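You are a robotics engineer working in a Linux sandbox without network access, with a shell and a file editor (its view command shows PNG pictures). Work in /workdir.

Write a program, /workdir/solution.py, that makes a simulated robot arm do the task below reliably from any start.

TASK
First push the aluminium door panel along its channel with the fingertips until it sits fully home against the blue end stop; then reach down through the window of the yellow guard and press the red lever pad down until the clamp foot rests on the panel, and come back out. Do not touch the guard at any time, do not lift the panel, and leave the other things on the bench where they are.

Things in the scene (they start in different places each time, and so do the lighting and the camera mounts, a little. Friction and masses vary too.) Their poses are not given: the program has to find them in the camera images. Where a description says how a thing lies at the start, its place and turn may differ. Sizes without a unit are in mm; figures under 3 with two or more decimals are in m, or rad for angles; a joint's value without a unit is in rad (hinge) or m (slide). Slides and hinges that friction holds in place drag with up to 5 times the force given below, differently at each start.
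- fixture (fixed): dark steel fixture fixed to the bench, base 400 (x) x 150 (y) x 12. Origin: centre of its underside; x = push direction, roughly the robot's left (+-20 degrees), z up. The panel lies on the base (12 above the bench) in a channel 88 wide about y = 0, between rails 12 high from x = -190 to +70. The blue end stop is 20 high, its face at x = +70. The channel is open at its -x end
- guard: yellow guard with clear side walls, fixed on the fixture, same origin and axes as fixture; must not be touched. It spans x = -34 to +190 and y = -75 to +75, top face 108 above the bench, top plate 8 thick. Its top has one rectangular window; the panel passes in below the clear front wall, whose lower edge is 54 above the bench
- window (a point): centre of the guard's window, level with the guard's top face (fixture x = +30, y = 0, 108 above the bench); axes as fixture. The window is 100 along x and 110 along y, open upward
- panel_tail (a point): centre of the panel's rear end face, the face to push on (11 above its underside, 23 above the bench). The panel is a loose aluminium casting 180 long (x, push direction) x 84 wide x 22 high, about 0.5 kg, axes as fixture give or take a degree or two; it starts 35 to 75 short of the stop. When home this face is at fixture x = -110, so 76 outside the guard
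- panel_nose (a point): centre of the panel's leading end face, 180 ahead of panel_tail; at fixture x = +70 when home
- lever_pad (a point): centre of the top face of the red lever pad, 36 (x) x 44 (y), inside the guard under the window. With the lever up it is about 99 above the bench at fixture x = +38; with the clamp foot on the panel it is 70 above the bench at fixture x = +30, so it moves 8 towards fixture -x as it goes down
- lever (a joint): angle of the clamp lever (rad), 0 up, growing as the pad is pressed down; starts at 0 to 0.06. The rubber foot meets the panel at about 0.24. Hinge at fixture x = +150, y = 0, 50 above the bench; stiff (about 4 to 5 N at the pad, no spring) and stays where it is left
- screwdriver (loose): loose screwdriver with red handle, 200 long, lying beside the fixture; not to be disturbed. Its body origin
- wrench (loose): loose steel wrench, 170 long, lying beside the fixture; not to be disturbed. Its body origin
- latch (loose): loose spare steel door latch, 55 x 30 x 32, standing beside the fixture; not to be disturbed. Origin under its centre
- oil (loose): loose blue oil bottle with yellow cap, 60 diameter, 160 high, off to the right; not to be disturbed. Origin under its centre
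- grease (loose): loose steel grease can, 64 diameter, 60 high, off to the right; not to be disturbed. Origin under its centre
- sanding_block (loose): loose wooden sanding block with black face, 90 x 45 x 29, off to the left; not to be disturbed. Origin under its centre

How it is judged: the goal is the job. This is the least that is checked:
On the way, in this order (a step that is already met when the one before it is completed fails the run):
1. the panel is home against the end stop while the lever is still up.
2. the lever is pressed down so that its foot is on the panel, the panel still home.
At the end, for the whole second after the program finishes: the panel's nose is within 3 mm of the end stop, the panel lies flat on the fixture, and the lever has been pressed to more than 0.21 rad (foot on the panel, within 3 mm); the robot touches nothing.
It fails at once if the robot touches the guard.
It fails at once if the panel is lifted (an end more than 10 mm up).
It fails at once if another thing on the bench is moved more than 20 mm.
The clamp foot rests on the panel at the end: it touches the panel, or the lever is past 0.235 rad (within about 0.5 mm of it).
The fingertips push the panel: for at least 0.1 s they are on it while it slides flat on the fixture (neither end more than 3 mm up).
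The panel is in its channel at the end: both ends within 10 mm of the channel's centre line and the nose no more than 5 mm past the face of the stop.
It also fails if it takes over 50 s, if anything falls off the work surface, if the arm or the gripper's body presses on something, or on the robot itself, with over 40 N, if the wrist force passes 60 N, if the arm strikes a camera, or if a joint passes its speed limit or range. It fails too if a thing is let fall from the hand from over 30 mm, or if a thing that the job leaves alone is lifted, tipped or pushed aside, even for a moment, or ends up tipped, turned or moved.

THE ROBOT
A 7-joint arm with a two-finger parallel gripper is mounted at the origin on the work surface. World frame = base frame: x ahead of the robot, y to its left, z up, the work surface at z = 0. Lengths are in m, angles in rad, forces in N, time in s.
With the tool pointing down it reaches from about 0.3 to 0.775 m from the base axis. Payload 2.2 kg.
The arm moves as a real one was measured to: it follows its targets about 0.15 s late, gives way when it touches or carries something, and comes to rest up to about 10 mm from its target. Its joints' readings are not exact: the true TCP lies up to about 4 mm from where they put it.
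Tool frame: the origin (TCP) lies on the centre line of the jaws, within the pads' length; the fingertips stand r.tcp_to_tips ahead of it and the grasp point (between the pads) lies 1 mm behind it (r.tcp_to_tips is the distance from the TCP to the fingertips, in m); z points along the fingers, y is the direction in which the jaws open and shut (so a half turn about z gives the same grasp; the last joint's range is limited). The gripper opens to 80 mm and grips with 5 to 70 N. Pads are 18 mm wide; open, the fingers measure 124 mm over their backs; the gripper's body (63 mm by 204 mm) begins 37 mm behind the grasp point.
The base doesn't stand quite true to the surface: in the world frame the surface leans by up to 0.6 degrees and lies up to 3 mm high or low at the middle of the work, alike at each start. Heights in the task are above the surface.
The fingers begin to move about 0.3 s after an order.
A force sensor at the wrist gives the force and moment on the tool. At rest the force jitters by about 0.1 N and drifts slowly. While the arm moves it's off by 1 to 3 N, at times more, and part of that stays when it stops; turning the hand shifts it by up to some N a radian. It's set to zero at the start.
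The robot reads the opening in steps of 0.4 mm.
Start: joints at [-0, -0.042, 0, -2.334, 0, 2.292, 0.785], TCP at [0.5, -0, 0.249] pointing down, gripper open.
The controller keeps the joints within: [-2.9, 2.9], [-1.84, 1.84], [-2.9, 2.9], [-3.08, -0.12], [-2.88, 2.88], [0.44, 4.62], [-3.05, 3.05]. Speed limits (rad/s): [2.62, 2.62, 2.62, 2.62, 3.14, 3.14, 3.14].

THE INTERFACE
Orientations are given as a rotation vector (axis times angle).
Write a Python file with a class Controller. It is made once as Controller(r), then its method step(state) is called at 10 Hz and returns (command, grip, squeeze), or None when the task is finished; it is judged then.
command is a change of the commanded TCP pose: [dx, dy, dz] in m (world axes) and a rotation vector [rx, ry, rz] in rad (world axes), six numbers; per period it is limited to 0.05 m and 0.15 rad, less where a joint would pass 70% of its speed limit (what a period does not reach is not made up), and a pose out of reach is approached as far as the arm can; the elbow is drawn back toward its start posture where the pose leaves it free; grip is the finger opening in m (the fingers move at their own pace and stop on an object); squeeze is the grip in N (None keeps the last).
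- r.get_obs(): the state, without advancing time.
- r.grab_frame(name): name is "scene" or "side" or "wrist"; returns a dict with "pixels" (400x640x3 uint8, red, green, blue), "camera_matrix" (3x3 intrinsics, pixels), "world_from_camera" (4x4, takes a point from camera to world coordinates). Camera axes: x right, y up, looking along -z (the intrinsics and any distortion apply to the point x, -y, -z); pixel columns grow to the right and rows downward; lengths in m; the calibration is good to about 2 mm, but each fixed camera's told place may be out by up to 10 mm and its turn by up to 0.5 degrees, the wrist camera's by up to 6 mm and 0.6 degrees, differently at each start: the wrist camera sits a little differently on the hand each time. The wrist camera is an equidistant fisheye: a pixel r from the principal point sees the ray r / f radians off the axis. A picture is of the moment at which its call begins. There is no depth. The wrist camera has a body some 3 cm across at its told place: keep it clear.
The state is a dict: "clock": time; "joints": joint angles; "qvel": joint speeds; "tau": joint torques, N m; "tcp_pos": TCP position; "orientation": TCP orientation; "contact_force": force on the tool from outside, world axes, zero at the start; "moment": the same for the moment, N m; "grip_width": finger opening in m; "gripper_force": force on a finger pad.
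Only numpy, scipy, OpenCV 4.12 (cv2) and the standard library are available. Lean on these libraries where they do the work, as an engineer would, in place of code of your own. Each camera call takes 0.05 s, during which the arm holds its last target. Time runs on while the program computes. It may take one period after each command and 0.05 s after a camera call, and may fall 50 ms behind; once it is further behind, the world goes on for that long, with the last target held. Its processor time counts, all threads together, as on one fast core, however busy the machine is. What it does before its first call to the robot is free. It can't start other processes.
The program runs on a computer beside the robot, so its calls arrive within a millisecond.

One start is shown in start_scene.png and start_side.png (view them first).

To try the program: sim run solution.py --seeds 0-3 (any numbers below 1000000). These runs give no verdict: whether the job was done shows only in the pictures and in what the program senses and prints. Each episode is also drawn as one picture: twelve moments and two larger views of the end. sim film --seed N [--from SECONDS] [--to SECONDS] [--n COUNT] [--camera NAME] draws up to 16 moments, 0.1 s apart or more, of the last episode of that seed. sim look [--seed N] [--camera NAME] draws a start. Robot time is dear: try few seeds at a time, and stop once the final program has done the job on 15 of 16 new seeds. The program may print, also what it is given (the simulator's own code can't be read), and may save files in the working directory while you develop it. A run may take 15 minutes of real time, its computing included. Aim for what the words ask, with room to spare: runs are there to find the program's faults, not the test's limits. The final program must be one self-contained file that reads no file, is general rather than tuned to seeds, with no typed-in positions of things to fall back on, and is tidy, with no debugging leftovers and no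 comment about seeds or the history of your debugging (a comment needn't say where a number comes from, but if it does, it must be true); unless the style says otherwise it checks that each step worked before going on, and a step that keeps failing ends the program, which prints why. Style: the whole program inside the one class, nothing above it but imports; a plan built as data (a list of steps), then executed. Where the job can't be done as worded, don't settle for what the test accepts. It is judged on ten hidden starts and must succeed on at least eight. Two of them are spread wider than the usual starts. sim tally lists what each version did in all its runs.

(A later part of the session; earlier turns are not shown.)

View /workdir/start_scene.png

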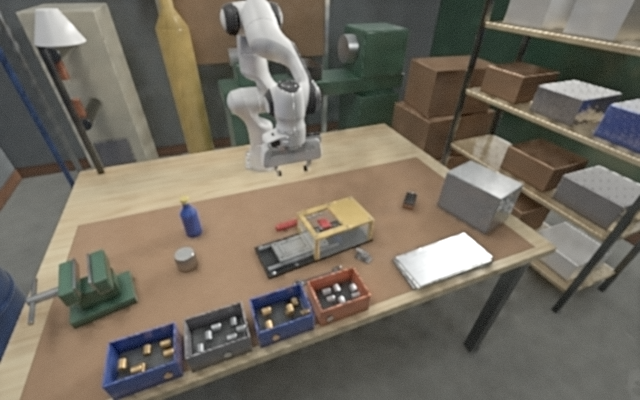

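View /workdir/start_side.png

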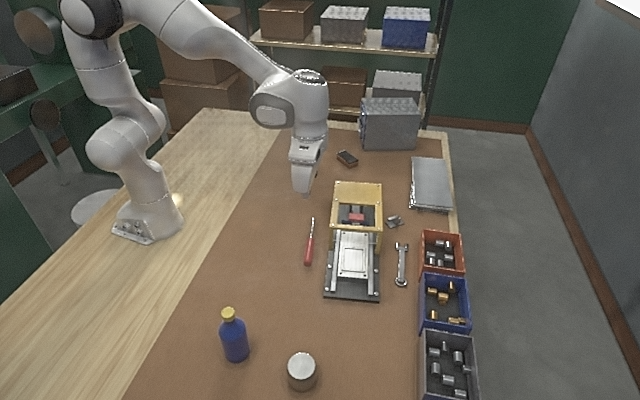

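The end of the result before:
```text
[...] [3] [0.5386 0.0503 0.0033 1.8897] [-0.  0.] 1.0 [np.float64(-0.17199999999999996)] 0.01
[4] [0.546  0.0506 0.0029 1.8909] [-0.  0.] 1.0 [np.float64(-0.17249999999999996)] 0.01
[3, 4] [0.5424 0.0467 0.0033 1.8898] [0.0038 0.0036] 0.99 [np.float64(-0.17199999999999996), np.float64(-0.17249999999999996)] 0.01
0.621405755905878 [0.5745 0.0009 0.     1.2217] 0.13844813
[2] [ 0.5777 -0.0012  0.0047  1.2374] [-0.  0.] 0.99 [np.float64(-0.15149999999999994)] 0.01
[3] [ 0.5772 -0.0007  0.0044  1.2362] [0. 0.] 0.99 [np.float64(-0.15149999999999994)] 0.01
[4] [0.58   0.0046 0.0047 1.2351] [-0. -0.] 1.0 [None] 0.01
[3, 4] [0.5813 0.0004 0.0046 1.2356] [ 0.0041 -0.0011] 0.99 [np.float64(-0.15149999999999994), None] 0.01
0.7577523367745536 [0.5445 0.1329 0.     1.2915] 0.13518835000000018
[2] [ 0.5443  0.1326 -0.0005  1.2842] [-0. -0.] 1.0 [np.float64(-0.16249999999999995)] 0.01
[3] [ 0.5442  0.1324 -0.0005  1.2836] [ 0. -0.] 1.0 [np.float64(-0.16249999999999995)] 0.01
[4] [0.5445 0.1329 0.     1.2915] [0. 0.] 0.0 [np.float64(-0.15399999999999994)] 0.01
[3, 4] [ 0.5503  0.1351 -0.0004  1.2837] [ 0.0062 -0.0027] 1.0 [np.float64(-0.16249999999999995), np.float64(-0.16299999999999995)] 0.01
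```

```bash
cd /workdir; cat solution.py devtail.py > dev.py; sim run dev.py --seeds 0
cat > lg.py <<'E'
import pickle,sys,numpy as np
np.set_printoptions(precision=1,suppress=True,linewidth=170)
from scipy.spatial.transform import Rotation as R
log,seen,fx,me,he=pickle.load(open(sys.argv[1],'rb')); Z=R.from_euler('z',-fx[3])
for st,p,rv,tip,c in log:
    if float(sys.argv[2])<=st['clock']<=float(sys.argv[3]) and tip is not None:
        print('%5.2f'%st['clock'],tip*1000,'ref-at',Z.apply(p-st['tcp_pos'])*1000,'rot',Z.apply((R.from_rotvec(st['orientation'])*R.from_rotvec(rv).inv()).as_rotvec())*1000,'F',Z.apply(st['contact_force']))
E
python3 lg.py $(ls -t data/r_* | head -1) 7 50
```

```text
seed 0: ran (30.22 s, 0.12 s of it while the program computed)
  peaks (forces smoothed over 0.04 s; joint_speed as a share of its limit): {'wrist_N': 20.45, 'joint_speed': 0.39}
  printed:
     1.6 s  find the guard: outline match 0.72
     3.1 s  measure the fixture: 100% of the guard's outline fits
     5.8 s  find the panel: 42.5 mm short of the stop
    10.9 s  feel the panel's height: -2.1 mm from where it was seen
    20.3 s  push the panel home: pushed with up to 9 N, gap seen -1.0 mm
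    26.6 s  press the lever: 16 N with the fingertips 69.4 mm above the bench
    28.9 s  come back out: fingertips 55 mm above the guard
    data/r_582_1.pkl [5.81802069e-01 7.90559621e-04 4.41082550e-03 1.23752396e+00] [ 0.00379023 -0.00186309] q7max 2.7056941463703543
seed 0 drawn, picture: /workdir/pics/film_4_0.png
1 run
 7.07 [-105.9    0.4  126.6] ref-at [ -1.6  -0.4 -55.4] rot [-5.7 -3.1  4.2] F [-2.8 -2.5  2.2]
 7.17 [-105.3    1.5  112. ] ref-at [ -2.2  -1.5 -56.3] rot [-2.8 -3.4  4.2] F [-1.  -2.2  3.6]
 7.27 [-105.9    3.1   88.9] ref-at [ -1.6  -3.  -38.9] rot [ 1.2 -1.8  3.9] F [-2.  -1.4 -0.3]
 7.37 [-107.1    4.7   64.6] ref-at [ -0.4  -4.7 -14.6] rot [3.  0.5 3.4] F [-2.2 -2.7 -1.1]
 7.47 [-107.8    3.8   48.3] ref-at [ 0.3 -3.8  1.7] rot [1.4 2.  2.9] F [-2.3 -1.3 -1.8]
 7.57 [-107.6    0.4   43.7] ref-at [ 0.1 -0.4  6.3] rot [-2.7  1.2  2.3] F [-2.3 -2.7 -1.5]
 7.67 [-107.    -3.8   46. ] ref-at [-0.4  3.7  4. ] rot [-10.1  -1.    1.7] F [-2.7 -2.2 -0.6]
 7.77 [-106.6   -6.3   47.7] ref-at [-0.8  6.2  2.3] rot [-14.7  -2.7   1.2] F [-2.5 -2.7  0.3]
 7.87 [-106.5   -6.5   47.8] ref-at [-1.   6.4  2.2] rot [-15.   -3.7   1. ] F [-2.6 -2.5 -0.1]
 7.97 [-106.4   -6.5   47.8] ref-at [-1.1  6.4  2.2] rot [-14.9  -4.5   0.7] F [-2.6 -2.6  0. ]
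 8.07 [-106.3   -6.5   47.8] ref-at [-1.2  6.4  2.2] rot [-14.7  -5.2   0.6] F [-2.5 -2.5  0.1]
 8.17 [-106.2   -6.5   47.8] ref-at [-1.2  6.3  2.2] rot [-14.6  -5.8   0.4] F [-2.6 -2.4 -0. ]
 8.27 [-106.2   -6.4   47.7] ref-at [-1.3  6.3  2.3] rot [-14.4  -6.2   0.2] F [-2.4 -2.6  0.1]
 8.37 [-106.2   -6.    47.5] ref-at [-1.2  5.9  1. ] rot [-13.6  -6.5   0.1] F [-3.  -2.6 -0.1]
 8.47 [-106.3   -5.3   47.2] ref-at [-1.2  5.2 -0.2] rot [-12.5  -6.6  -0. ] F [-2.8 -2.3  0.1]
 8.57 [-106.4   -4.2   46.7] ref-at [-1.   4.1 -1.2] rot [-10.6  -6.7  -0.1] F [-2.6 -3.  -0.2]
 8.67 [-106.6   -2.6   45.7] ref-at [-0.9  2.6 -1.7] rot [-7.5 -6.6 -0.1] F [-3.2 -2.8 -0.4]
 8.77 [-106.7   -1.1   44.7] ref-at [-0.7  1.1 -2.2] rot [-4.7 -6.4 -0.2] F [-2.4 -3.2 -0.2]
 8.87 [-106.9    0.1   43.9] ref-at [-0.6 -0.1 -2.9] rot [-2.3 -6.3 -0.3] F [-2.7 -2.3 -0.4]
 8.97 [-107.     1.    43.3] ref-at [-0.5 -1.  -3.8] rot [-0.5 -6.2 -0.4] F [-3.2 -2.4  0.4]
 9.07 [-107.1    1.7   42.8] ref-at [-0.4 -1.7 -4.8] rot [ 0.9 -6.2 -0.4] F [-3.  -2.5 -0.1]
 9.17 [-107.2    2.3   42.5] ref-at [-0.3 -2.3 -6. ] rot [ 2.  -6.1 -0.5] F [-2.7 -2.7 -0. ]
 9.27 [-107.2    2.8   42.2] ref-at [-0.2 -2.8 -7.2] rot [ 3.  -6.1 -0.5] F [-2.6 -3.   0.1]
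 9.37 [-107.3    3.2   41.9] ref-at [-0.2 -3.2 -8.4] rot [ 3.7 -6.  -0.5] F [-2.7 -2.9 -0. ]
 9.47 [-107.4    3.6   41.2] ref-at [-0.1 -3.5 -9.2] rot [ 4.9 -5.7 -0.3] F [-3.  -2.8  0.3]
 9.57 [-107.5    4.2   40. ] ref-at [ 0.1 -4.1 -9.5] rot [ 7.1 -4.7  0.8] F [-2.7 -3.   0.2]
 9.67 [-107.8    5.    38.4] ref-at [ 0.4 -4.9 -9.4] rot [ 9.7 -3.4  2.2] F [-3.1 -2.7  0.3]
 9.77 [-108.1    5.6   37.1] ref-at [ 0.6 -5.5 -9.6] rot [12.  -2.1  3.6] F [-2.6 -2.2  0.1]
 9.87 [-108.2    5.6   36. ] ref-at [  0.7  -5.5 -10. ] rot [13.2 -1.1  4.9] F [-2.8 -2.4 -0.2]
 9.97 [-108.2    5.    34.9] ref-at [  0.7  -4.9 -10.4] rot [13.7 -0.4  5.9] F [-2.8 -1.9 -0.4]
10.07 [-108.2    4.2   33.6] ref-at [  0.7  -4.1 -10.6] rot [14.4  0.3  6.6] F [-2.5 -2.6 -0.1]
10.17 [-108.2    3.4   32.1] ref-at [  0.7  -3.3 -10.6] rot [14.2  0.8  7.1] F [-2.2 -2.   0. ]
10.27 [-108.     2.2   32. ] ref-at [  0.5  -2.1 -12. ] rot [11.5  0.8  6.9] F [-2.7 -1.9  1. ]
10.37 [-107.9    1.6   31.9] ref-at [ 0.4 -1.6 -9. ] rot [9.2 0.9 6. ] F [-3.1 -1.   4.6]
10.47 [-107.9    1.3   31.8] ref-at [ 0.4 -1.3 -1.5] rot [7.7 1.  4.9] F [-2.8  0.6  6.7]
10.57 [-107.8    1.2   31.9] ref-at [ 0.3 -1.2  7.7] rot [7.4 1.2 3.8] F [-3.2  0.9  5.1]
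10.67 [-107.5   -0.    32.6] ref-at [-0.   0.  14.5] rot [4.6 1.1 2.7] F [-2.9 -3.   0.5]
10.77 [-106.9   -3.8   35.4] ref-at [-0.6  3.8 14.6] rot [-3.1  0.3  1.7] F [-3.4 -2.1  0.1]
10.87 [-106.3   -7.7   43. ] ref-at [-7.5  7.6  8.6] rot [-13.8 -17.5   1. ] F [-3.6 -2.  -0.3]
10.97 [-106.   -10.6   49. ] ref-at [-24.5  10.4   1. ] rot [-24.3 -61.6   1. ] F [-2.1 -3.1  0.4]
11.07 [-107.9  -10.8   51.6] ref-at [-43.2  10.6  -3.6] rot [ -27.5 -110.3    2.1] F [-1.2 -3.3  0.2]
11.17 [-118.9   -8.5   50.2] ref-at [-49.1   8.3  -3.7] rot [ -22.7 -130.6    2.5] F [-0.9 -0.5 -0.1]
11.27 [-140.5   -5.8   47.6] ref-at [-34.2   5.6  -1.7] rot [ -15.8 -106.8    0.4] F [-2.8 -2.1  0.9]
11.37 [-163.6   -3.4   46.1] ref-at [-11.4   3.3  -0.1] rot [-10.3 -62.5  -1.9] F [-4.9 -2.4 -0.4]
11.47 [-176.9   -1.7   45.7] ref-at [1.6 1.6 0.2] rot [ -7.4 -30.4  -2. ] F [-4.8 -2.5 -1.3]
11.57 [-177.8   -0.8   45.8] ref-at [2.4 0.8 0.2] rot [ -6.  -15.1   0.4] F [-3.2 -2.3  0.2]
11.67 [-173.5   -0.    45.8] ref-at [-1.9 -0.   0.2] rot [-4.5 -8.1  3.2] F [-3.  -2.7  0.6]
11.77 [-171.1    0.7   45.7] ref-at [-4.4 -0.7  0.3] rot [-2.9 -3.2  4.3] F [-2.6 -2.6  0.1]
11.87 [-171.7    0.9   45.8] ref-at [-3.8 -1.   0.2] rot [-2.   0.3  3.7] F [-3.  -2.1  0.3]
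11.97 [-173.6    1.    45.9] ref-at [-1.9 -1.   0.2] rot [-1.5  2.8  2.5] F [-2.7 -2.8 -0.2]
12.07 [-174.8    0.9   45.9] ref-at [-0.7 -1.   0.1] rot [-1.4  4.2  1.6] F [-2.9 -3.  -0. ]
12.17 [-175.1    1.    45.9] ref-at [-0.5 -1.   0.1] rot [-1.2  4.5  1.4] F [-2.7 -2.6 -0. ]
12.27 [-175.1    1.    45.9] ref-at [-0.5 -1.  -2.1] rot [-1.1  4.5  1.3] F [-3.  -2.6 -0. ]
12.37 [-175.1    1.    45.9] ref-at [-0.4 -1.  -7.9] rot [-1.   4.6  1.2] F [-2.5 -2.8  0. ]
12.47 [-175.1    1.1   45.9] ref-at [ -0.4  -1.1 -15. ] rot [-0.7  4.6  1.1] F [-2.3 -2.5  0.1]
12.57 [-175.2    1.5   45.6] ref-at [ -0.3  -1.5 -20.4] rot [0.4 4.9 0.6] F [-1.9 -2.6  0.3]
12.67 [-175.6    3.3   42.6] ref-at [  0.   -3.2 -19.6] rot [ 5.8  6.2 -0.6] F [-3.3 -2.3  0.5]
12.77 [-176.4    6.6   36.4] ref-at [  0.9  -6.5 -13.3] rot [16.9  9.1 -2.4] F [-3.1 -2.   0.4]
12.87 [-177.2    9.1   30.2] ref-at [ 1.6 -8.9 -7.2] rot [26.6 12.  -3.8] F [-3.  -1.9 -0.4]
12.97 [-177.3    8.2   26.9] ref-at [ 1.7 -8.  -3.9] rot [27.  13.1 -3.5] F [-2.9 -2.9  0.4]
13.07 [-177.     5.9   25.9] ref-at [ 1.4 -5.8 -2.9] rot [22.7 13.  -2.5] F [-2.2 -3.   0. ]
13.17 [-176.7    3.9   25.7] ref-at [ 1.1 -3.8 -2.7] rot [17.6 12.2 -1.6] F [-2.5 -2.5  0.5]
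13.27 [-176.7    2.5   25.4] ref-at [ 1.2 -2.4 -2.3] rot [12.8 11.2 -1.2] F [-2.4 -2.1  0. ]
13.37 [-176.9    1.5   24.8] ref-at [ 1.3 -1.5 -1.8] rot [ 8.7 10.2 -0.9] F [-2.5 -2.4 -0. ]
13.47 [-177.     0.9   24.2] ref-at [ 1.4 -0.8 -1.1] rot [ 5.5  9.4 -0.6] F [-2.5 -2.1  0.2]
13.57 [-176.9    0.4   23.7] ref-at [ 4.8 -0.4 -0.6] rot [ 3.1  8.4 -0.2] F [-2.6 -2.1 -0. ]
13.67 [-176.5    0.2   23.3] ref-at [ 8.  -0.1 -0.3] rot [1.4 7.2 0.2] F [-2.8 -2.7 -0. ]
13.77 [-174.9   -0.1   23.2] ref-at [ 9.9  0.1 -0.2] rot [0.4 5.4 1.9] F [-3.1 -2.3  0.9]
13.87 [-171.4   -0.2   23.1] ref-at [ 9.9  0.2 -0.1] rot [-0.4  2.6  3.2] F [-3.  -2.1  0.4]
13.97 [-167.6   -0.4   23.1] ref-at [ 9.6  0.4 -0.1] rot [-1.4 -0.5  3.7] F [-2.9 -1.9  0.9]
14.07 [-164.4   -0.5   23. ] ref-at [10.   0.5  0. ] rot [-2.3 -3.1  3.3] F [-2.4 -2.5  0.7]
14.17 [-162.4   -0.5   22.9] ref-at [11.4  0.5  0.1] rot [-3.1 -4.8  1.9] F [-3.5 -1.9  1. ]
14.27 [-159.8   -0.6   22.9] ref-at [12.4  0.5  0.1] rot [-3.9 -6.5  0.8] F [-4.8 -2.1  0.4]
14.37 [-156.3   -0.6   22.9] ref-at [12.3  0.5  0.1] rot [-5.1 -7.5  0.4] F [-3.9 -2.   0.4]
14.47 [-152.2   -0.7   22.9] ref-at [11.7  0.6  0.1] rot [-6.7 -7.8  0.4] F [-3.7 -2.4  1. ]
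14.57 [-148.2   -0.7   22.8] ref-at [11.3  0.6  0.2] rot [-8.2 -7.8  0.5] F [-4.1 -2.3  1. ]
14.67 [-144.5   -0.8   22.8] ref-at [11.1  0.7  0.2] rot [-9.7 -7.9  0.6] F [-4.1 -1.9  1. ]
14.77 [-141.    -0.9   22.7] ref-at [11.1  0.8  0.2] rot [-11.2  -7.9   0.6] F [-3.6 -1.8  1.5]
14.87 [-137.6   -0.9   22.7] ref-at [11.1  0.8  0.3] rot [-12.6  -7.9   0.8] F [-4.3 -1.2  0.2]
14.97 [-134.    -1.1   22.6] ref-at [11.1  0.9  0.4] rot [-14.1  -7.9   1.2] F [-4.1 -1.1  1.4]
15.07 [-130.4   -1.2   22.6] ref-at [8.7 1.1 0.4] rot [-15.2  -7.8   1.6] F [-3.8 -1.1  1.6]
15.17 [-127.    -1.2   22.6] ref-at [6.5 1.1 0.4] rot [-14.3  -6.8   1.6] F [-3.4 -1.   0.8]
15.27 [-124.3   -1.2   22.6] ref-at [5.  1.1 0.4] rot [-12.2  -5.2   1.5] F [-3.6 -1.9  0.9]
15.37 [-123.1   -1.1   22.7] ref-at [4.9 1.1 0.3] rot [-9.5 -3.6  1. ] F [-3.8 -1.9  0.5]
15.47 [-122.6   -1.1   22.7] ref-at [5.6 1.  0.3] rot [-7.  -2.2  0.3] F [-5.1 -2.1  0.8]
15.57 [-122.5   -1.    22.7] ref-at [6.7 1.  0.3] rot [-4.6 -1.  -0.7] F [-5.4 -2.3  0.7]
15.67 [-122.5   -1.    22.7] ref-at [7.9 1.  0.3] rot [-2.7  0.  -1.6] F [-6.2 -2.4  0.4]
15.77 [-122.4   -0.9   22.7] ref-at [9.  0.9 0.3] rot [-1.   0.9 -2.3] F [-7.1 -2.4  1. ]
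15.87 [-122.3   -0.8   22.8] ref-at [10.1  0.8  0.2] rot [ 0.2  1.5 -3. ] F [-7.7 -2.4  0.5]
15.97 [-122.3   -0.8   22.8] ref-at [11.2  0.8  0.2] rot [ 0.9  1.9 -3.4] F [-8.7 -2.7  0.4]
16.07 [-122.2   -0.8   22.8] ref-at [12.4  0.8  0.2] rot [ 1.4  2.2 -3.8] F [-9.9 -3.   0.3]
16.17 [-122.1   -0.8   22.8] ref-at [13.5  0.8  0.2] rot [ 1.7  2.4 -4. ] F [-10.7  -3.    0.6]
16.27 [-122.1   -0.8   22.8] ref-at [11.   0.8  0.2] rot [ 1.9  2.5 -4.1] F [-11.9  -3.2   0.6]
16.37 [-122.    -0.8   22.8] ref-at [4.6 0.8 0.2] rot [ 2.   2.6 -4.2] F [-12.3  -3.3   0.6]
16.47 [-122.1   -0.8   22.8] ref-at [-3.2  0.8  0.2] rot [ 2.   2.6 -4.3] F [-11.   -2.6   0.6]
16.57 [-122.4   -0.8   22.8] ref-at [-9.3  0.8  0.2] rot [ 2.   2.9 -4.7] F [-6.4 -1.9  1. ]
16.67 [-123.    -0.8   22.7] ref-at [-11.1   0.9   0.3] rot [ 2.1  3.1 -5.6] F [-2.2 -2.4  0.4]
16.77 [-125.8   -1.    22.5] ref-at [-8.4  1.   4.8] rot [  2.5  10.2 -10.2] F [-2.5 -2.2  0.2]
16.87 [-130.6   -1.1   22.2] ref-at [-3.8  1.1 17.2] rot [  3.7  29.4 -16.9] F [-3.  -2.9  0.1]
16.97 [-134.    -1.4   22.3] ref-at [-0.6  1.5 35.4] rot [  4.9  56.9 -17.8] F [-3.4 -2.4 -0.3]
17.07 [-135.8   -3.2   25.2] ref-at [ 1.1  3.3 53.8] rot [  1.6  87.5 -12.1] F [-3.9 -2.4 -1.4]
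17.17 [-136.1   -8.8   36.9] ref-at [ 1.2  8.7 63.6] rot [-12.4 107.1  -4.5] F [-1.9 -2.5 -0. ]
17.27 [-136.3  -13.1   57.4] ref-at [ 1.3 13.  61.3] rot [-19.7 108.   -2.5] F [-2.8 -3.   0.5]
17.37 [-137.   -14.1   83.6] ref-at [ 2.1 14.  47.2] rot [-19.6  91.6  -2.9] F [-2.8 -3.1 -0.9]
17.47 [-137.6  -11.4  109.8] ref-at [ 3.  11.3 25.2] rot [-15.2  61.4  -3. ] F [-2.4 -3.9 -0. ]
17.57 [-137.3   -6.   130. ] ref-at [3.4 6.1 5.6] rot [ -9.1  29.8 -12.2] F [-0.4 -1.4 -0.4]
17.67 [-136.2    0.1  140.3] ref-at [ 3.5  0.7 -2.8] rot [ -3.    8.9 -41.4] F [-2.6 -1.5  1.4]
17.77 [-134.4    4.8  141. ] ref-at [ 3.5 -3.  -0.6] rot [  3.   -0.6 -86. ] F [-3.  -1.8  0.2]
17.87 [-132.3    8.1  138.6] ref-at [ 3.9 -4.8  5.9] rot [   9.8   -2.8 -137.4] F [-2.  -2.4 -0.5]
17.97 [-129.9    8.8  138.3] ref-at [ 4.6 -3.8 11.2] rot [  11.1   -3.9 -190.2] F [-1.8 -2.1  0.7]
18.07 [-127.4    8.8  138.8] ref-at [ 5.6 -1.9 16.6] rot [  10.7   -5.8 -240.4] F [-1.6 -2.  -0.1]
18.17 [-124.3    7.9  141.9] ref-at [ 6.5  1.1 20. ] rot [   7.    -9.2 -284.5] F [-2.7 -2.7 -1.2]
18.27 [-120.5    7.5  147.8] ref-at [ 7.   3.8 21.2] rot [   5.5  -12.5 -319.9] F [-2.6 -2.7 -0.9]
18.37 [-116.3    8.1  155.5] ref-at [ 7.2  5.7 20.7] rot [   6.1  -15.4 -345.2] F [-2.  -3.3  1.6]
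18.47 [-111.9    9.7  164.1] ref-at [ 7.2  6.6 19.6] rot [   7.5  -17.1 -359.1] F [-1.4 -2.5 -1.4]
18.57 [-107.7   11.7  172.8] ref-at [ 7.4  7.  18.3] rot [   8.3  -15.3 -360.5] F [-0.9 -1.2  1.1]
18.67 [-103.7   13.8  181. ] ref-at [ 7.6  7.3 17.1] rot [   8.1  -11.5 -350.4] F [-1.7 -2.6 -1. ]
18.77 [-99.8  15.8 188.7] ref-at [ 7.6  7.4 15.9] rot [   7.1   -7.2 -329.7] F [-1.6 -1.9  1. ]
18.87 [-96.   17.8 196. ] ref-at [ 7.3  7.4 14.5] rot [   5.6   -3.4 -299.5] F [ 1.1 -0.5 -0.9]
18.97 [-92.5  19.8 202.6] ref-at [ 6.8  7.1 13. ] rot [   3.7   -0.8 -261.2] F [ 0.2 -1.2 -0.9]
19.07 [-89.5  22.1 208.4] ref-at [ 6.3  6.1 11.2] rot [   1.7    0.8 -215.9] F [-1.  -0.1 -0.4]
19.17 [-87.1  24.4 213.6] ref-at [5.6 4.8 9. ] rot [  -0.3    1.5 -164.9] F [-0.7 -1.1  0.8]
19.27 [-85.2  26.5 218. ] ref-at [4.9 3.3 6.4] rot [  -2.3    2.1 -109.5] F [-0.4  0.4 -0.3]
19.37 [-84.   28.2 221.5] ref-at [3.9 1.8 3.5] rot [ -3.8   2.7 -51.2] F [-0.1 -0.7 -0.8]
19.47 [-83.2  29.4 223.8] ref-at [3.2 0.6 1.2] rot [-4.6  3.3 -2.5] F [-0.3  0.1 -0.1]
19.57 [-82.9  30.1 224.8] ref-at [ 2.9 -0.2  0.2] rot [-4.7  3.7 25.1] F [-0.2 -0.9  0.3]
19.67 [-82.6  30.5 224.9] ref-at [ 2.6 -0.5  0.1] rot [-4.1  3.9 35.5] F [ 0.3 -0.3 -0.3]
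19.77 [-82.1  30.8 224.8] ref-at [ 2.  -0.8  0.2] rot [-3.5  4.  37.6] F [ 0.1 -0.8  0.1]
19.87 [-81.4  31.  224.7] ref-at [ 1.4 -1.   0.3] rot [-3.1  4.1 38.9] F [-0.5 -0.7 -0.1]
19.97 [-81.   31.1 224.7] ref-at [ 0.9 -1.2  0.3] rot [-2.9  4.1 39.7] F [-0.1 -0.9  0.3]
20.07 [-80.8  31.2 224.7] ref-at [ 0.8 -1.2  0.3] rot [-2.7  4.2 40. ] F [ 0.1 -0.9 -0.1]
20.17 [-81.   31.2 224.7] ref-at [ 1.  -1.2  0.3] rot [-2.7  4.3 38.9] F [-0.  -0.7  0.2]
20.27 [-81.2  31.1 224.7] ref-at [ 4.1 -1.9 -1.9] rot [-2.7  4.5 34.3] F [ 0.  -0.8 -0. ]
20.42 [-81.2  31.2 224.6] ref-at [12.6 -4.  -8.2] rot [-2.7  4.8 25.9] F [-0.1 -0.8  0.1]
20.52 [-79.9  31.4 224.6] ref-at [ 24.6  -7.6 -18.2] rot [-2.8  4.8 20.8] F [-0.9 -0.5  0.2]
20.62 [-75.   32.6 223.9] ref-at [ 36.4 -13.  -30. ] rot [-1.3  5.  15.8] F [-0.6 -1.6  0.3]
20.72 [-65.3  35.5 218.6] ref-at [ 45.2 -20.4 -38.6] rot [ 8.1  6.  11.6] F [-1.7 -0.1 -0.8]
20.82 [-50.1  35.6 208.7] ref-at [ 48.6 -25.1 -42.6] rot [16.2  5.   8. ] F [-1.1  0.4 -0.2]
20.92 [-30.9  31.6 194.7] ref-at [ 46.2 -25.3 -41.2] rot [18.2 -0.2  4.3] F [-1.5  0.2 -1.1]
21.02 [-10.9  25.3 178.3] ref-at [ 39.5 -22.3 -34.7] rot [18.8 -5.6  0.8] F [ 0.3  0.  -0.1]
21.12 [  7.1  17.8 161.8] ref-at [ 30.  -16.9 -24.6] rot [18.2 -7.1 -1.6] F [ 1.7 -2.2 -0.6]
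21.22 [ 22.4  10.5 147.6] ref-at [ 17.6 -10.3 -12.6] rot [17.1 -6.9 -3.3] F [ 0.2 -3.   0.3]
21.32 [ 34.    4.4 137.5] ref-at [ 6.1 -4.3 -4.5] rot [16.1 -6.2 -4.4] F [ 1.3 -0.4 -1.2]
21.42 [ 40.2  -0.1 132.2] ref-at [-0.2  0.2 -4.5] rot [15.1 -5.2 -5.3] F [ 1.6 -0.6 -0.1]
21.52 [ 41.1  -3.2 130.9] ref-at [-1.   3.3 -9.7] rot [12.7 -3.6 -6.4] F [ 0.2 -0.7  0.1]
21.62 [ 39.4  -4.2 130.1] ref-at [  0.6   4.3 -14.1] rot [11.2 -1.2 -7.9] F [ 0.3 -0.7  0.3]
21.72 [ 38.8  -4.6 127. ] ref-at [  1.2   4.7 -13. ] rot [10.3  0.6 -7.8] F [ 0.  -0.9  0.8]
21.82 [ 39.2  -4.3 121.1] ref-at [ 0.8  4.3 -7.1] rot [ 9.9  1.5 -6.1] F [ 0.7 -1.6  0. ]
21.92 [ 40.   -3.6 115.3] ref-at [-0.   3.7 -1.3] rot [ 8.9  1.9 -4.1] F [ 0.5 -0.6  0.8]
22.02 [ 40.6  -3.4 112.6] ref-at [-0.6  3.5  1.4] rot [ 6.6  2.1 -2.7] F [ 0.4 -0.8 -0.5]
22.12 [ 41.   -3.6 112.4] ref-at [-1.   3.6  1.6] rot [ 3.6  2.3 -1.7] F [-0.  -1.   0.2]
22.22 [ 41.1  -3.8 112.3] ref-at [-1.1  3.8  1.7] rot [ 1.6  2.7 -1.2] F [ 0.1 -0.9  0.2]
22.32 [ 41.1  -3.7 112. ] ref-at [-1.1  3.7  2. ] rot [ 0.3  3.4 -0.8] F [ 0.5 -0.7  0.3]
22.42 [ 40.9  -3.5 111.5] ref-at [-0.9  3.5  2.5] rot [-0.5  4.1 -0.6] F [ 0.1 -0.6  0.1]
22.52 [ 40.7  -3.3 111.1] ref-at [-0.8  3.3  2.9] rot [-1.3  4.8 -0.3] F [ 0.5 -0.5  0.2]
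22.62 [ 40.7  -3.2 110.9] ref-at [-0.7  3.1  3.1] rot [-1.8  5.5  0. ] F [ 0.  -0.6  0.3]
22.72 [ 40.6  -3.1 110.7] ref-at [-0.6  3.1  3.3] rot [-2.2  6.1  0.3] F [ 0.  -0.8  0.3]
22.82 [ 40.5  -3.  110.7] ref-at [-0.5  3.   1.1] rot [-2.6  6.7  0.4] F [ 0.7 -1.  -0.4]
22.92 [ 40.3  -2.7 111.1] ref-at [-0.3  2.7 -1.5] rot [-2.9  7.3  0.5] F [ 0.3 -0.8  0.4]
23.02 [ 39.9  -2.  110.9] ref-at [-0.   2.  -3.5] rot [-3.1  7.9  0.7] F [ 0.3 -0.3  0.6]
23.12 [ 39.4  -0.9 109.4] ref-at [ 0.5  0.9 -4.2] rot [-2.9  8.4  0.9] F [ 0.3 -0.5  0.1]
23.22 [ 38.8   0.4 107.8] ref-at [ 1.1 -0.4 -4.8] rot [-3.   8.7  0.9] F [ 0.3 -0.5 -0. ]
23.32 [ 38.4   1.3 106.5] ref-at [ 1.5 -1.3 -5.7] rot [-3.7  8.7  1. ] F [ 0.3 -0.6 -0. ]
23.42 [ 38.    2.  105.4] ref-at [ 1.9 -2.  -6.8] rot [-4.4  8.7  1.1] F [ 0.3 -0.5  0.1]
23.52 [ 37.8   2.6 104.6] ref-at [ 2.2 -2.6 -8.2] rot [-5.1  8.6  1.2] F [ 0.7 -0.3 -0. ]
23.62 [ 37.6   3.  103.7] ref-at [ 2.3 -3.1 -9.5] rot [-5.4  8.   0.4] F [ 0.1 -0.7  0.1]
23.72 [ 37.8   3.2 102.3] ref-at [  2.1  -3.2 -10.3] rot [-5.1  6.6 -1.2] F [ 0.2 -0.3  0.7]
23.82 [ 38.    3.3 100. ] ref-at [  1.9  -3.4 -10.2] rot [-4.5  5.  -3.1] F [ 0.2 -1.4  0. ]
23.92 [38.2  3.5 97.4] ref-at [ 1.3 -3.5 -9.8] rot [-3.9  3.5 -4.9] F [-0.3 -1.1 -0.3]
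24.02 [38.3  3.5 95. ] ref-at [ 0.6 -3.6 -9.6] rot [-3.6  2.2 -6.5] F [ 0.5 -0.2 -0.3]
24.12 [38.3  3.3 94.5] ref-at [  0.5  -3.4 -11.3] rot [-3.8  1.3 -8. ] F [-1.   2.8  5.4]
24.22 [38.3  3.3 94.5] ref-at [  0.5  -3.3 -13.5] rot [-3.4  0.6 -9.5] F [-0.4  2.4  6.1]
24.32 [38.2  3.3 94.4] ref-at [  0.5  -3.4 -15.6] rot [ -3.1   0.2 -10.5] F [-0.6  2.6  7.5]
24.42 [38.1  3.4 94. ] ref-at [  0.5  -3.4 -17.4] rot [ -2.5   0.3 -10.1] F [-0.9  2.5  8.1]
24.52 [37.7  3.4 92.7] ref-at [  0.6  -3.4 -18.3] rot [-0.7  1.  -8.8] F [-1.9  3.   8.5]
24.62 [36.9  3.4 90.4] ref-at [  0.7  -3.3 -18.2] rot [ 2.2  2.3 -7.4] F [-1.2  3.1  8.4]
24.72 [36.1  3.3 87.8] ref-at [  0.8  -3.3 -17.8] rot [ 5.3  3.6 -6. ] F [-2.7  4.5  8. ]
24.82 [35.3  3.3 85.2] ref-at [  0.8  -3.2 -17.4] rot [ 7.7  4.5 -4.7] F [-2.8  4.8  7.7]
24.92 [34.7  3.3 82.8] ref-at [  0.8  -3.2 -17.2] rot [ 9.2  4.9 -3.6] F [-2.7  4.7  8. ]
25.02 [34.1  3.2 80.4] ref-at [  0.8  -3.2 -15.8] rot [ 9.9  4.9 -2.7] F [-3.4  5.3  8.1]
25.12 [33.6  3.2 78.1] ref-at [  0.7  -3.1 -14.5] rot [10.2  4.6 -2. ] F [-3.8  5.8  7.8]
25.22 [33.1  3.2 76.1] ref-at [  0.5  -3.1 -13.5] rot [10.3  4.3 -1.6] F [-3.9  5.7  8.3]
25.32 [33.   2.9 74.8] ref-at [  0.3  -2.8 -13.2] rot [ 9.5  3.4 -1.1] F [-3.6  6.1  7.8]
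25.42 [33.1  2.2 74. ] ref-at [ -0.   -2.2 -13.4] rot [ 7.3  1.8 -0.6] F [-2.9  6.1  7.8]
25.52 [33.2  1.7 73.2] ref-at [ -0.4  -1.7 -13.6] rot [ 5.6  0.7 -0.2] F [-3.2  5.9  7.5]
25.62 [33.2  1.3 72.2] ref-at [ -0.6  -1.3 -13.6] rot [ 4.3 -0.   0. ] F [-3.3  5.9  7.7]
25.72 [33.2  1.  71.2] ref-at [ -0.8  -1.  -13.6] rot [ 3.2 -0.5  0.2] F [-2.9  6.9  7.7]
25.82 [33.1  0.7 70.1] ref-at [ -1.1  -0.7 -13.5] rot [ 2.2 -0.8  0.4] F [-3.2  6.5  7.9]
25.92 [33.1  0.4 69.6] ref-at [ -1.1  -0.4 -14. ] rot [ 1.4 -1.2  0.6] F [-3.1  7.7 10.1]
26.02 [33.1  0.4 69.6] ref-at [ -1.1  -0.4 -15. ] rot [ 1.4 -1.3  0.5] F [-3.2  8.1 10.5]
26.12 [33.1  0.4 69.6] ref-at [ -1.1  -0.4 -16. ] rot [ 1.4 -1.2  0.5] F [-3.2  8.4 11.4]
26.22 [33.1  0.4 69.5] ref-at [ -1.1  -0.4 -16.9] rot [ 1.4 -1.1  0.4] F [-3.1  8.8 12.2]
26.32 [33.1  0.4 69.5] ref-at [ -1.1  -0.4 -17.9] rot [ 1.4 -0.9  0.3] F [-3.2  8.9 13.2]
26.42 [33.1  0.5 69.5] ref-at [ -1.1  -0.5 -18.9] rot [ 1.4 -0.8  0.3] F [-3.1  9.  14.2]
26.52 [33.1  0.5 69.5] ref-at [ -1.   -0.5 -19.9] rot [ 1.4 -0.8  0.3] F [-2.9  9.7 15.1]
26.62 [33.   0.5 69.4] ref-at [ -1.   -0.5 -18.6] rot [ 1.5 -0.7  0.3] F [-2.9  9.8 16. ]
26.72 [33.   0.5 69.4] ref-at [ -1.   -0.5 -14.8] rot [ 1.5 -0.7  0.2] F [-2.8  9.9 16.7]
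26.82 [33.   0.5 69.4] ref-at [-0.9 -0.5 -8.8] rot [ 1.5 -0.7  0.2] F [-2.9 10.1 17. ]
26.92 [33.1  0.4 69.5] ref-at [-0.9 -0.4 -0.8] rot [ 1.3 -0.9  0.2] F [-3.3 11.5 16.1]
27.02 [33.1  0.2 69.6] ref-at [-0.8 -0.2  8.8] rot [ 1.  -1.1 -0. ] F [-2.4  7.7  9.1]
27.12 [33.8 -4.8 71.7] ref-at [-1.4  4.7 17.8] rot [-12.5  -5.7   1.1] F [ 1.1 -1.5 -1. ]
27.22 [ 34.5 -10.6  75.9] ref-at [-2.  10.4 25.3] rot [-23.7  -9.    1.7] F [-0.4 -0.7 -0.1]
27.32 [ 36.3 -15.5  81.7] ref-at [-3.6 15.2 31.6] rot [-35.6 -13.4   2.2] F [ 1.  -1.5 -1.2]
27.42 [ 37.5 -17.8  90.7] ref-at [-4.7 17.4 34.4] rot [-44.3 -16.3   2.9] F [-0.1 -0.3 -0.3]
27.52 [ 38.  -17.6 103. ] ref-at [-5.1 17.3 33.1] rot [-42.7 -14.6   3.8] F [ 1.5 -1.4  0.5]
27.62 [ 37.8 -15.8 116.8] ref-at [-4.8 15.5 29.1] rot [-35.7 -11.    3.9] F [ 0.7 -1.2  1.1]
27.72 [ 36.9 -12.4 129.6] ref-at [-3.9 12.2 24.4] rot [-26.6  -6.8   3.6] F [ 0.8 -0.3 -0.1]
27.82 [ 35.6  -8.5 140.4] ref-at [-2.6  8.4 19.6] rot [-18.   -3.1   3.1] F [ 0.8 -1.   0.7]
27.92 [ 34.3  -5.1 149.2] ref-at [-1.3  5.  14.5] rot [-11.   -0.3   2.3] F [-0.6 -1.8 -0.1]
28.02 [ 33.4  -2.4 156.1] ref-at [-0.3  2.4  8.9] rot [-6.   1.5  1.4] F [ 0.6 -1.1  0.3]
28.12 [ 32.7  -0.5 160.8] ref-at [0.3 0.5 4.2] rot [-2.5  2.5  0.5] F [ 0.1 -0.5  0.5]
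28.22 [ 32.4   0.7 163.1] ref-at [ 0.7 -0.7  1.9] rot [-0.1  2.8 -0.2] F [ 0.4 -0.1  0.3]
28.32 [ 32.2   1.4 163.3] ref-at [ 0.8 -1.4  1.7] rot [ 1.4  2.8 -0.8] F [ 0.4 -0.5 -0.1]
28.42 [ 32.1   1.9 162.8] ref-at [ 0.9 -1.8  2.2] rot [ 2.6  2.8 -1.3] F [ 0.1 -0.2  0.5]
28.52 [ 32.1   2.  162.7] ref-at [ 0.9 -1.9  2.3] rot [ 2.9  2.5 -1.8] F [-0.1 -0.8  0.2]
28.62 [ 32.2   2.  162.8] ref-at [ 0.9 -1.9  2.2] rot [ 3.   2.2 -2.1] F [ 0.2 -0.8 -0. ]
28.72 [ 32.2   2.  162.8] ref-at [ 0.8 -2.   2.2] rot [ 3.1  2.  -2.2] F [ 0.2 -0.9  0.1]
28.82 [ 32.2   2.  162.8] ref-at [ 0.8 -2.   2.2] rot [ 3.2  1.8 -2.1] F [ 0.  -1.  -0.1]
28.92 [ 32.3   2.  162.8] ref-at [ 0.8 -2.   2.2] rot [ 3.3  1.6 -1.8] F [-0.1 -0.8 -0.1]
```

View /workdir/pics/film_4_0.png

```bash
cd /workdir; sim film --seed 0 --from 26.2 --to 27.7 --n 4 --camera side
```

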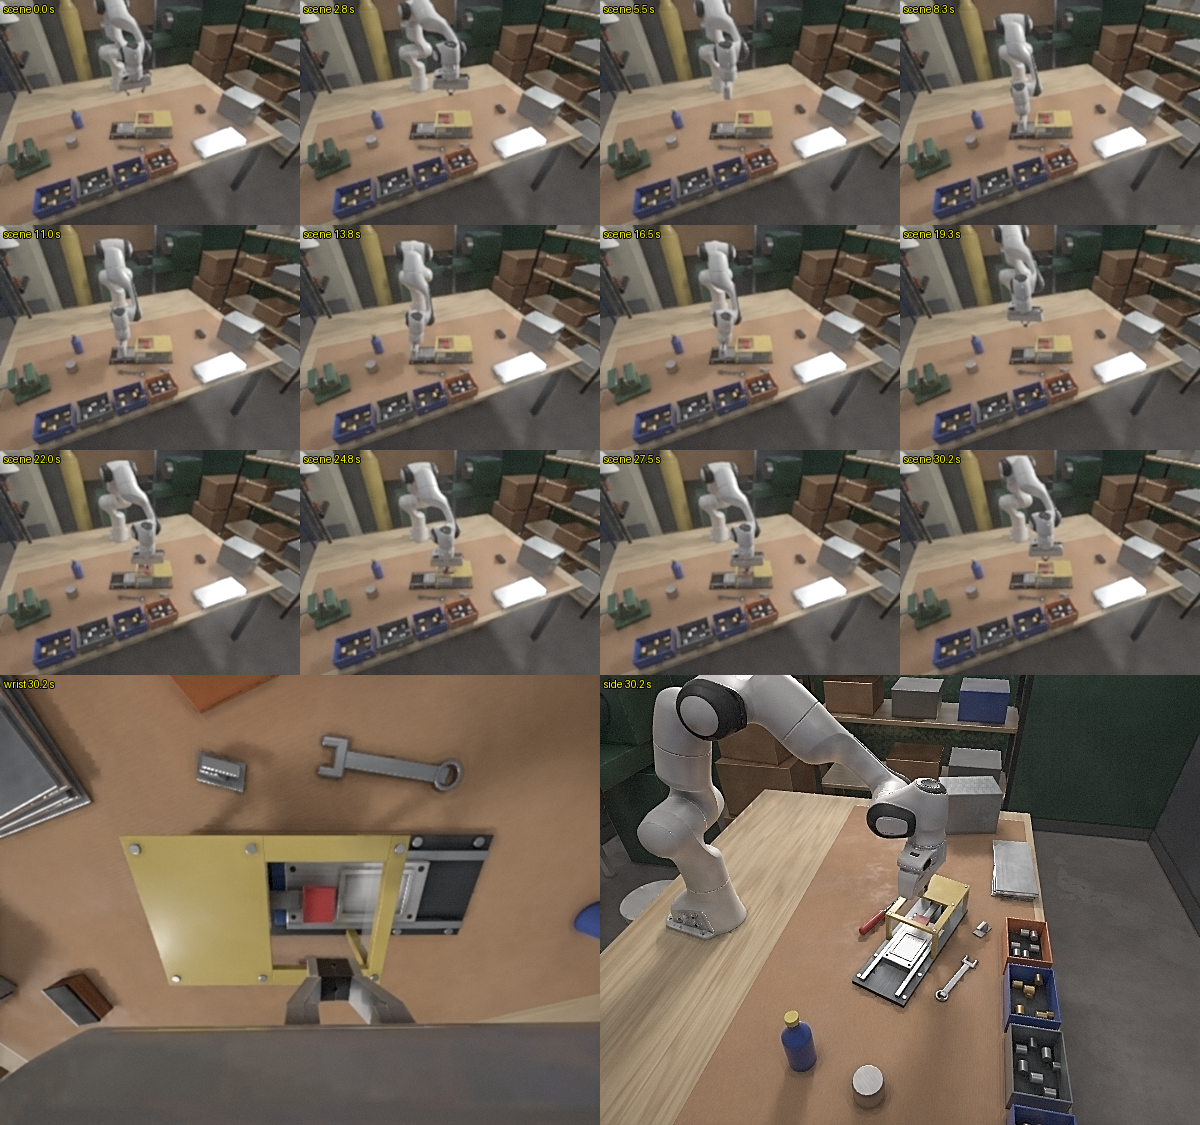

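```text
picture: /workdir/pics/part_0_0.png
```

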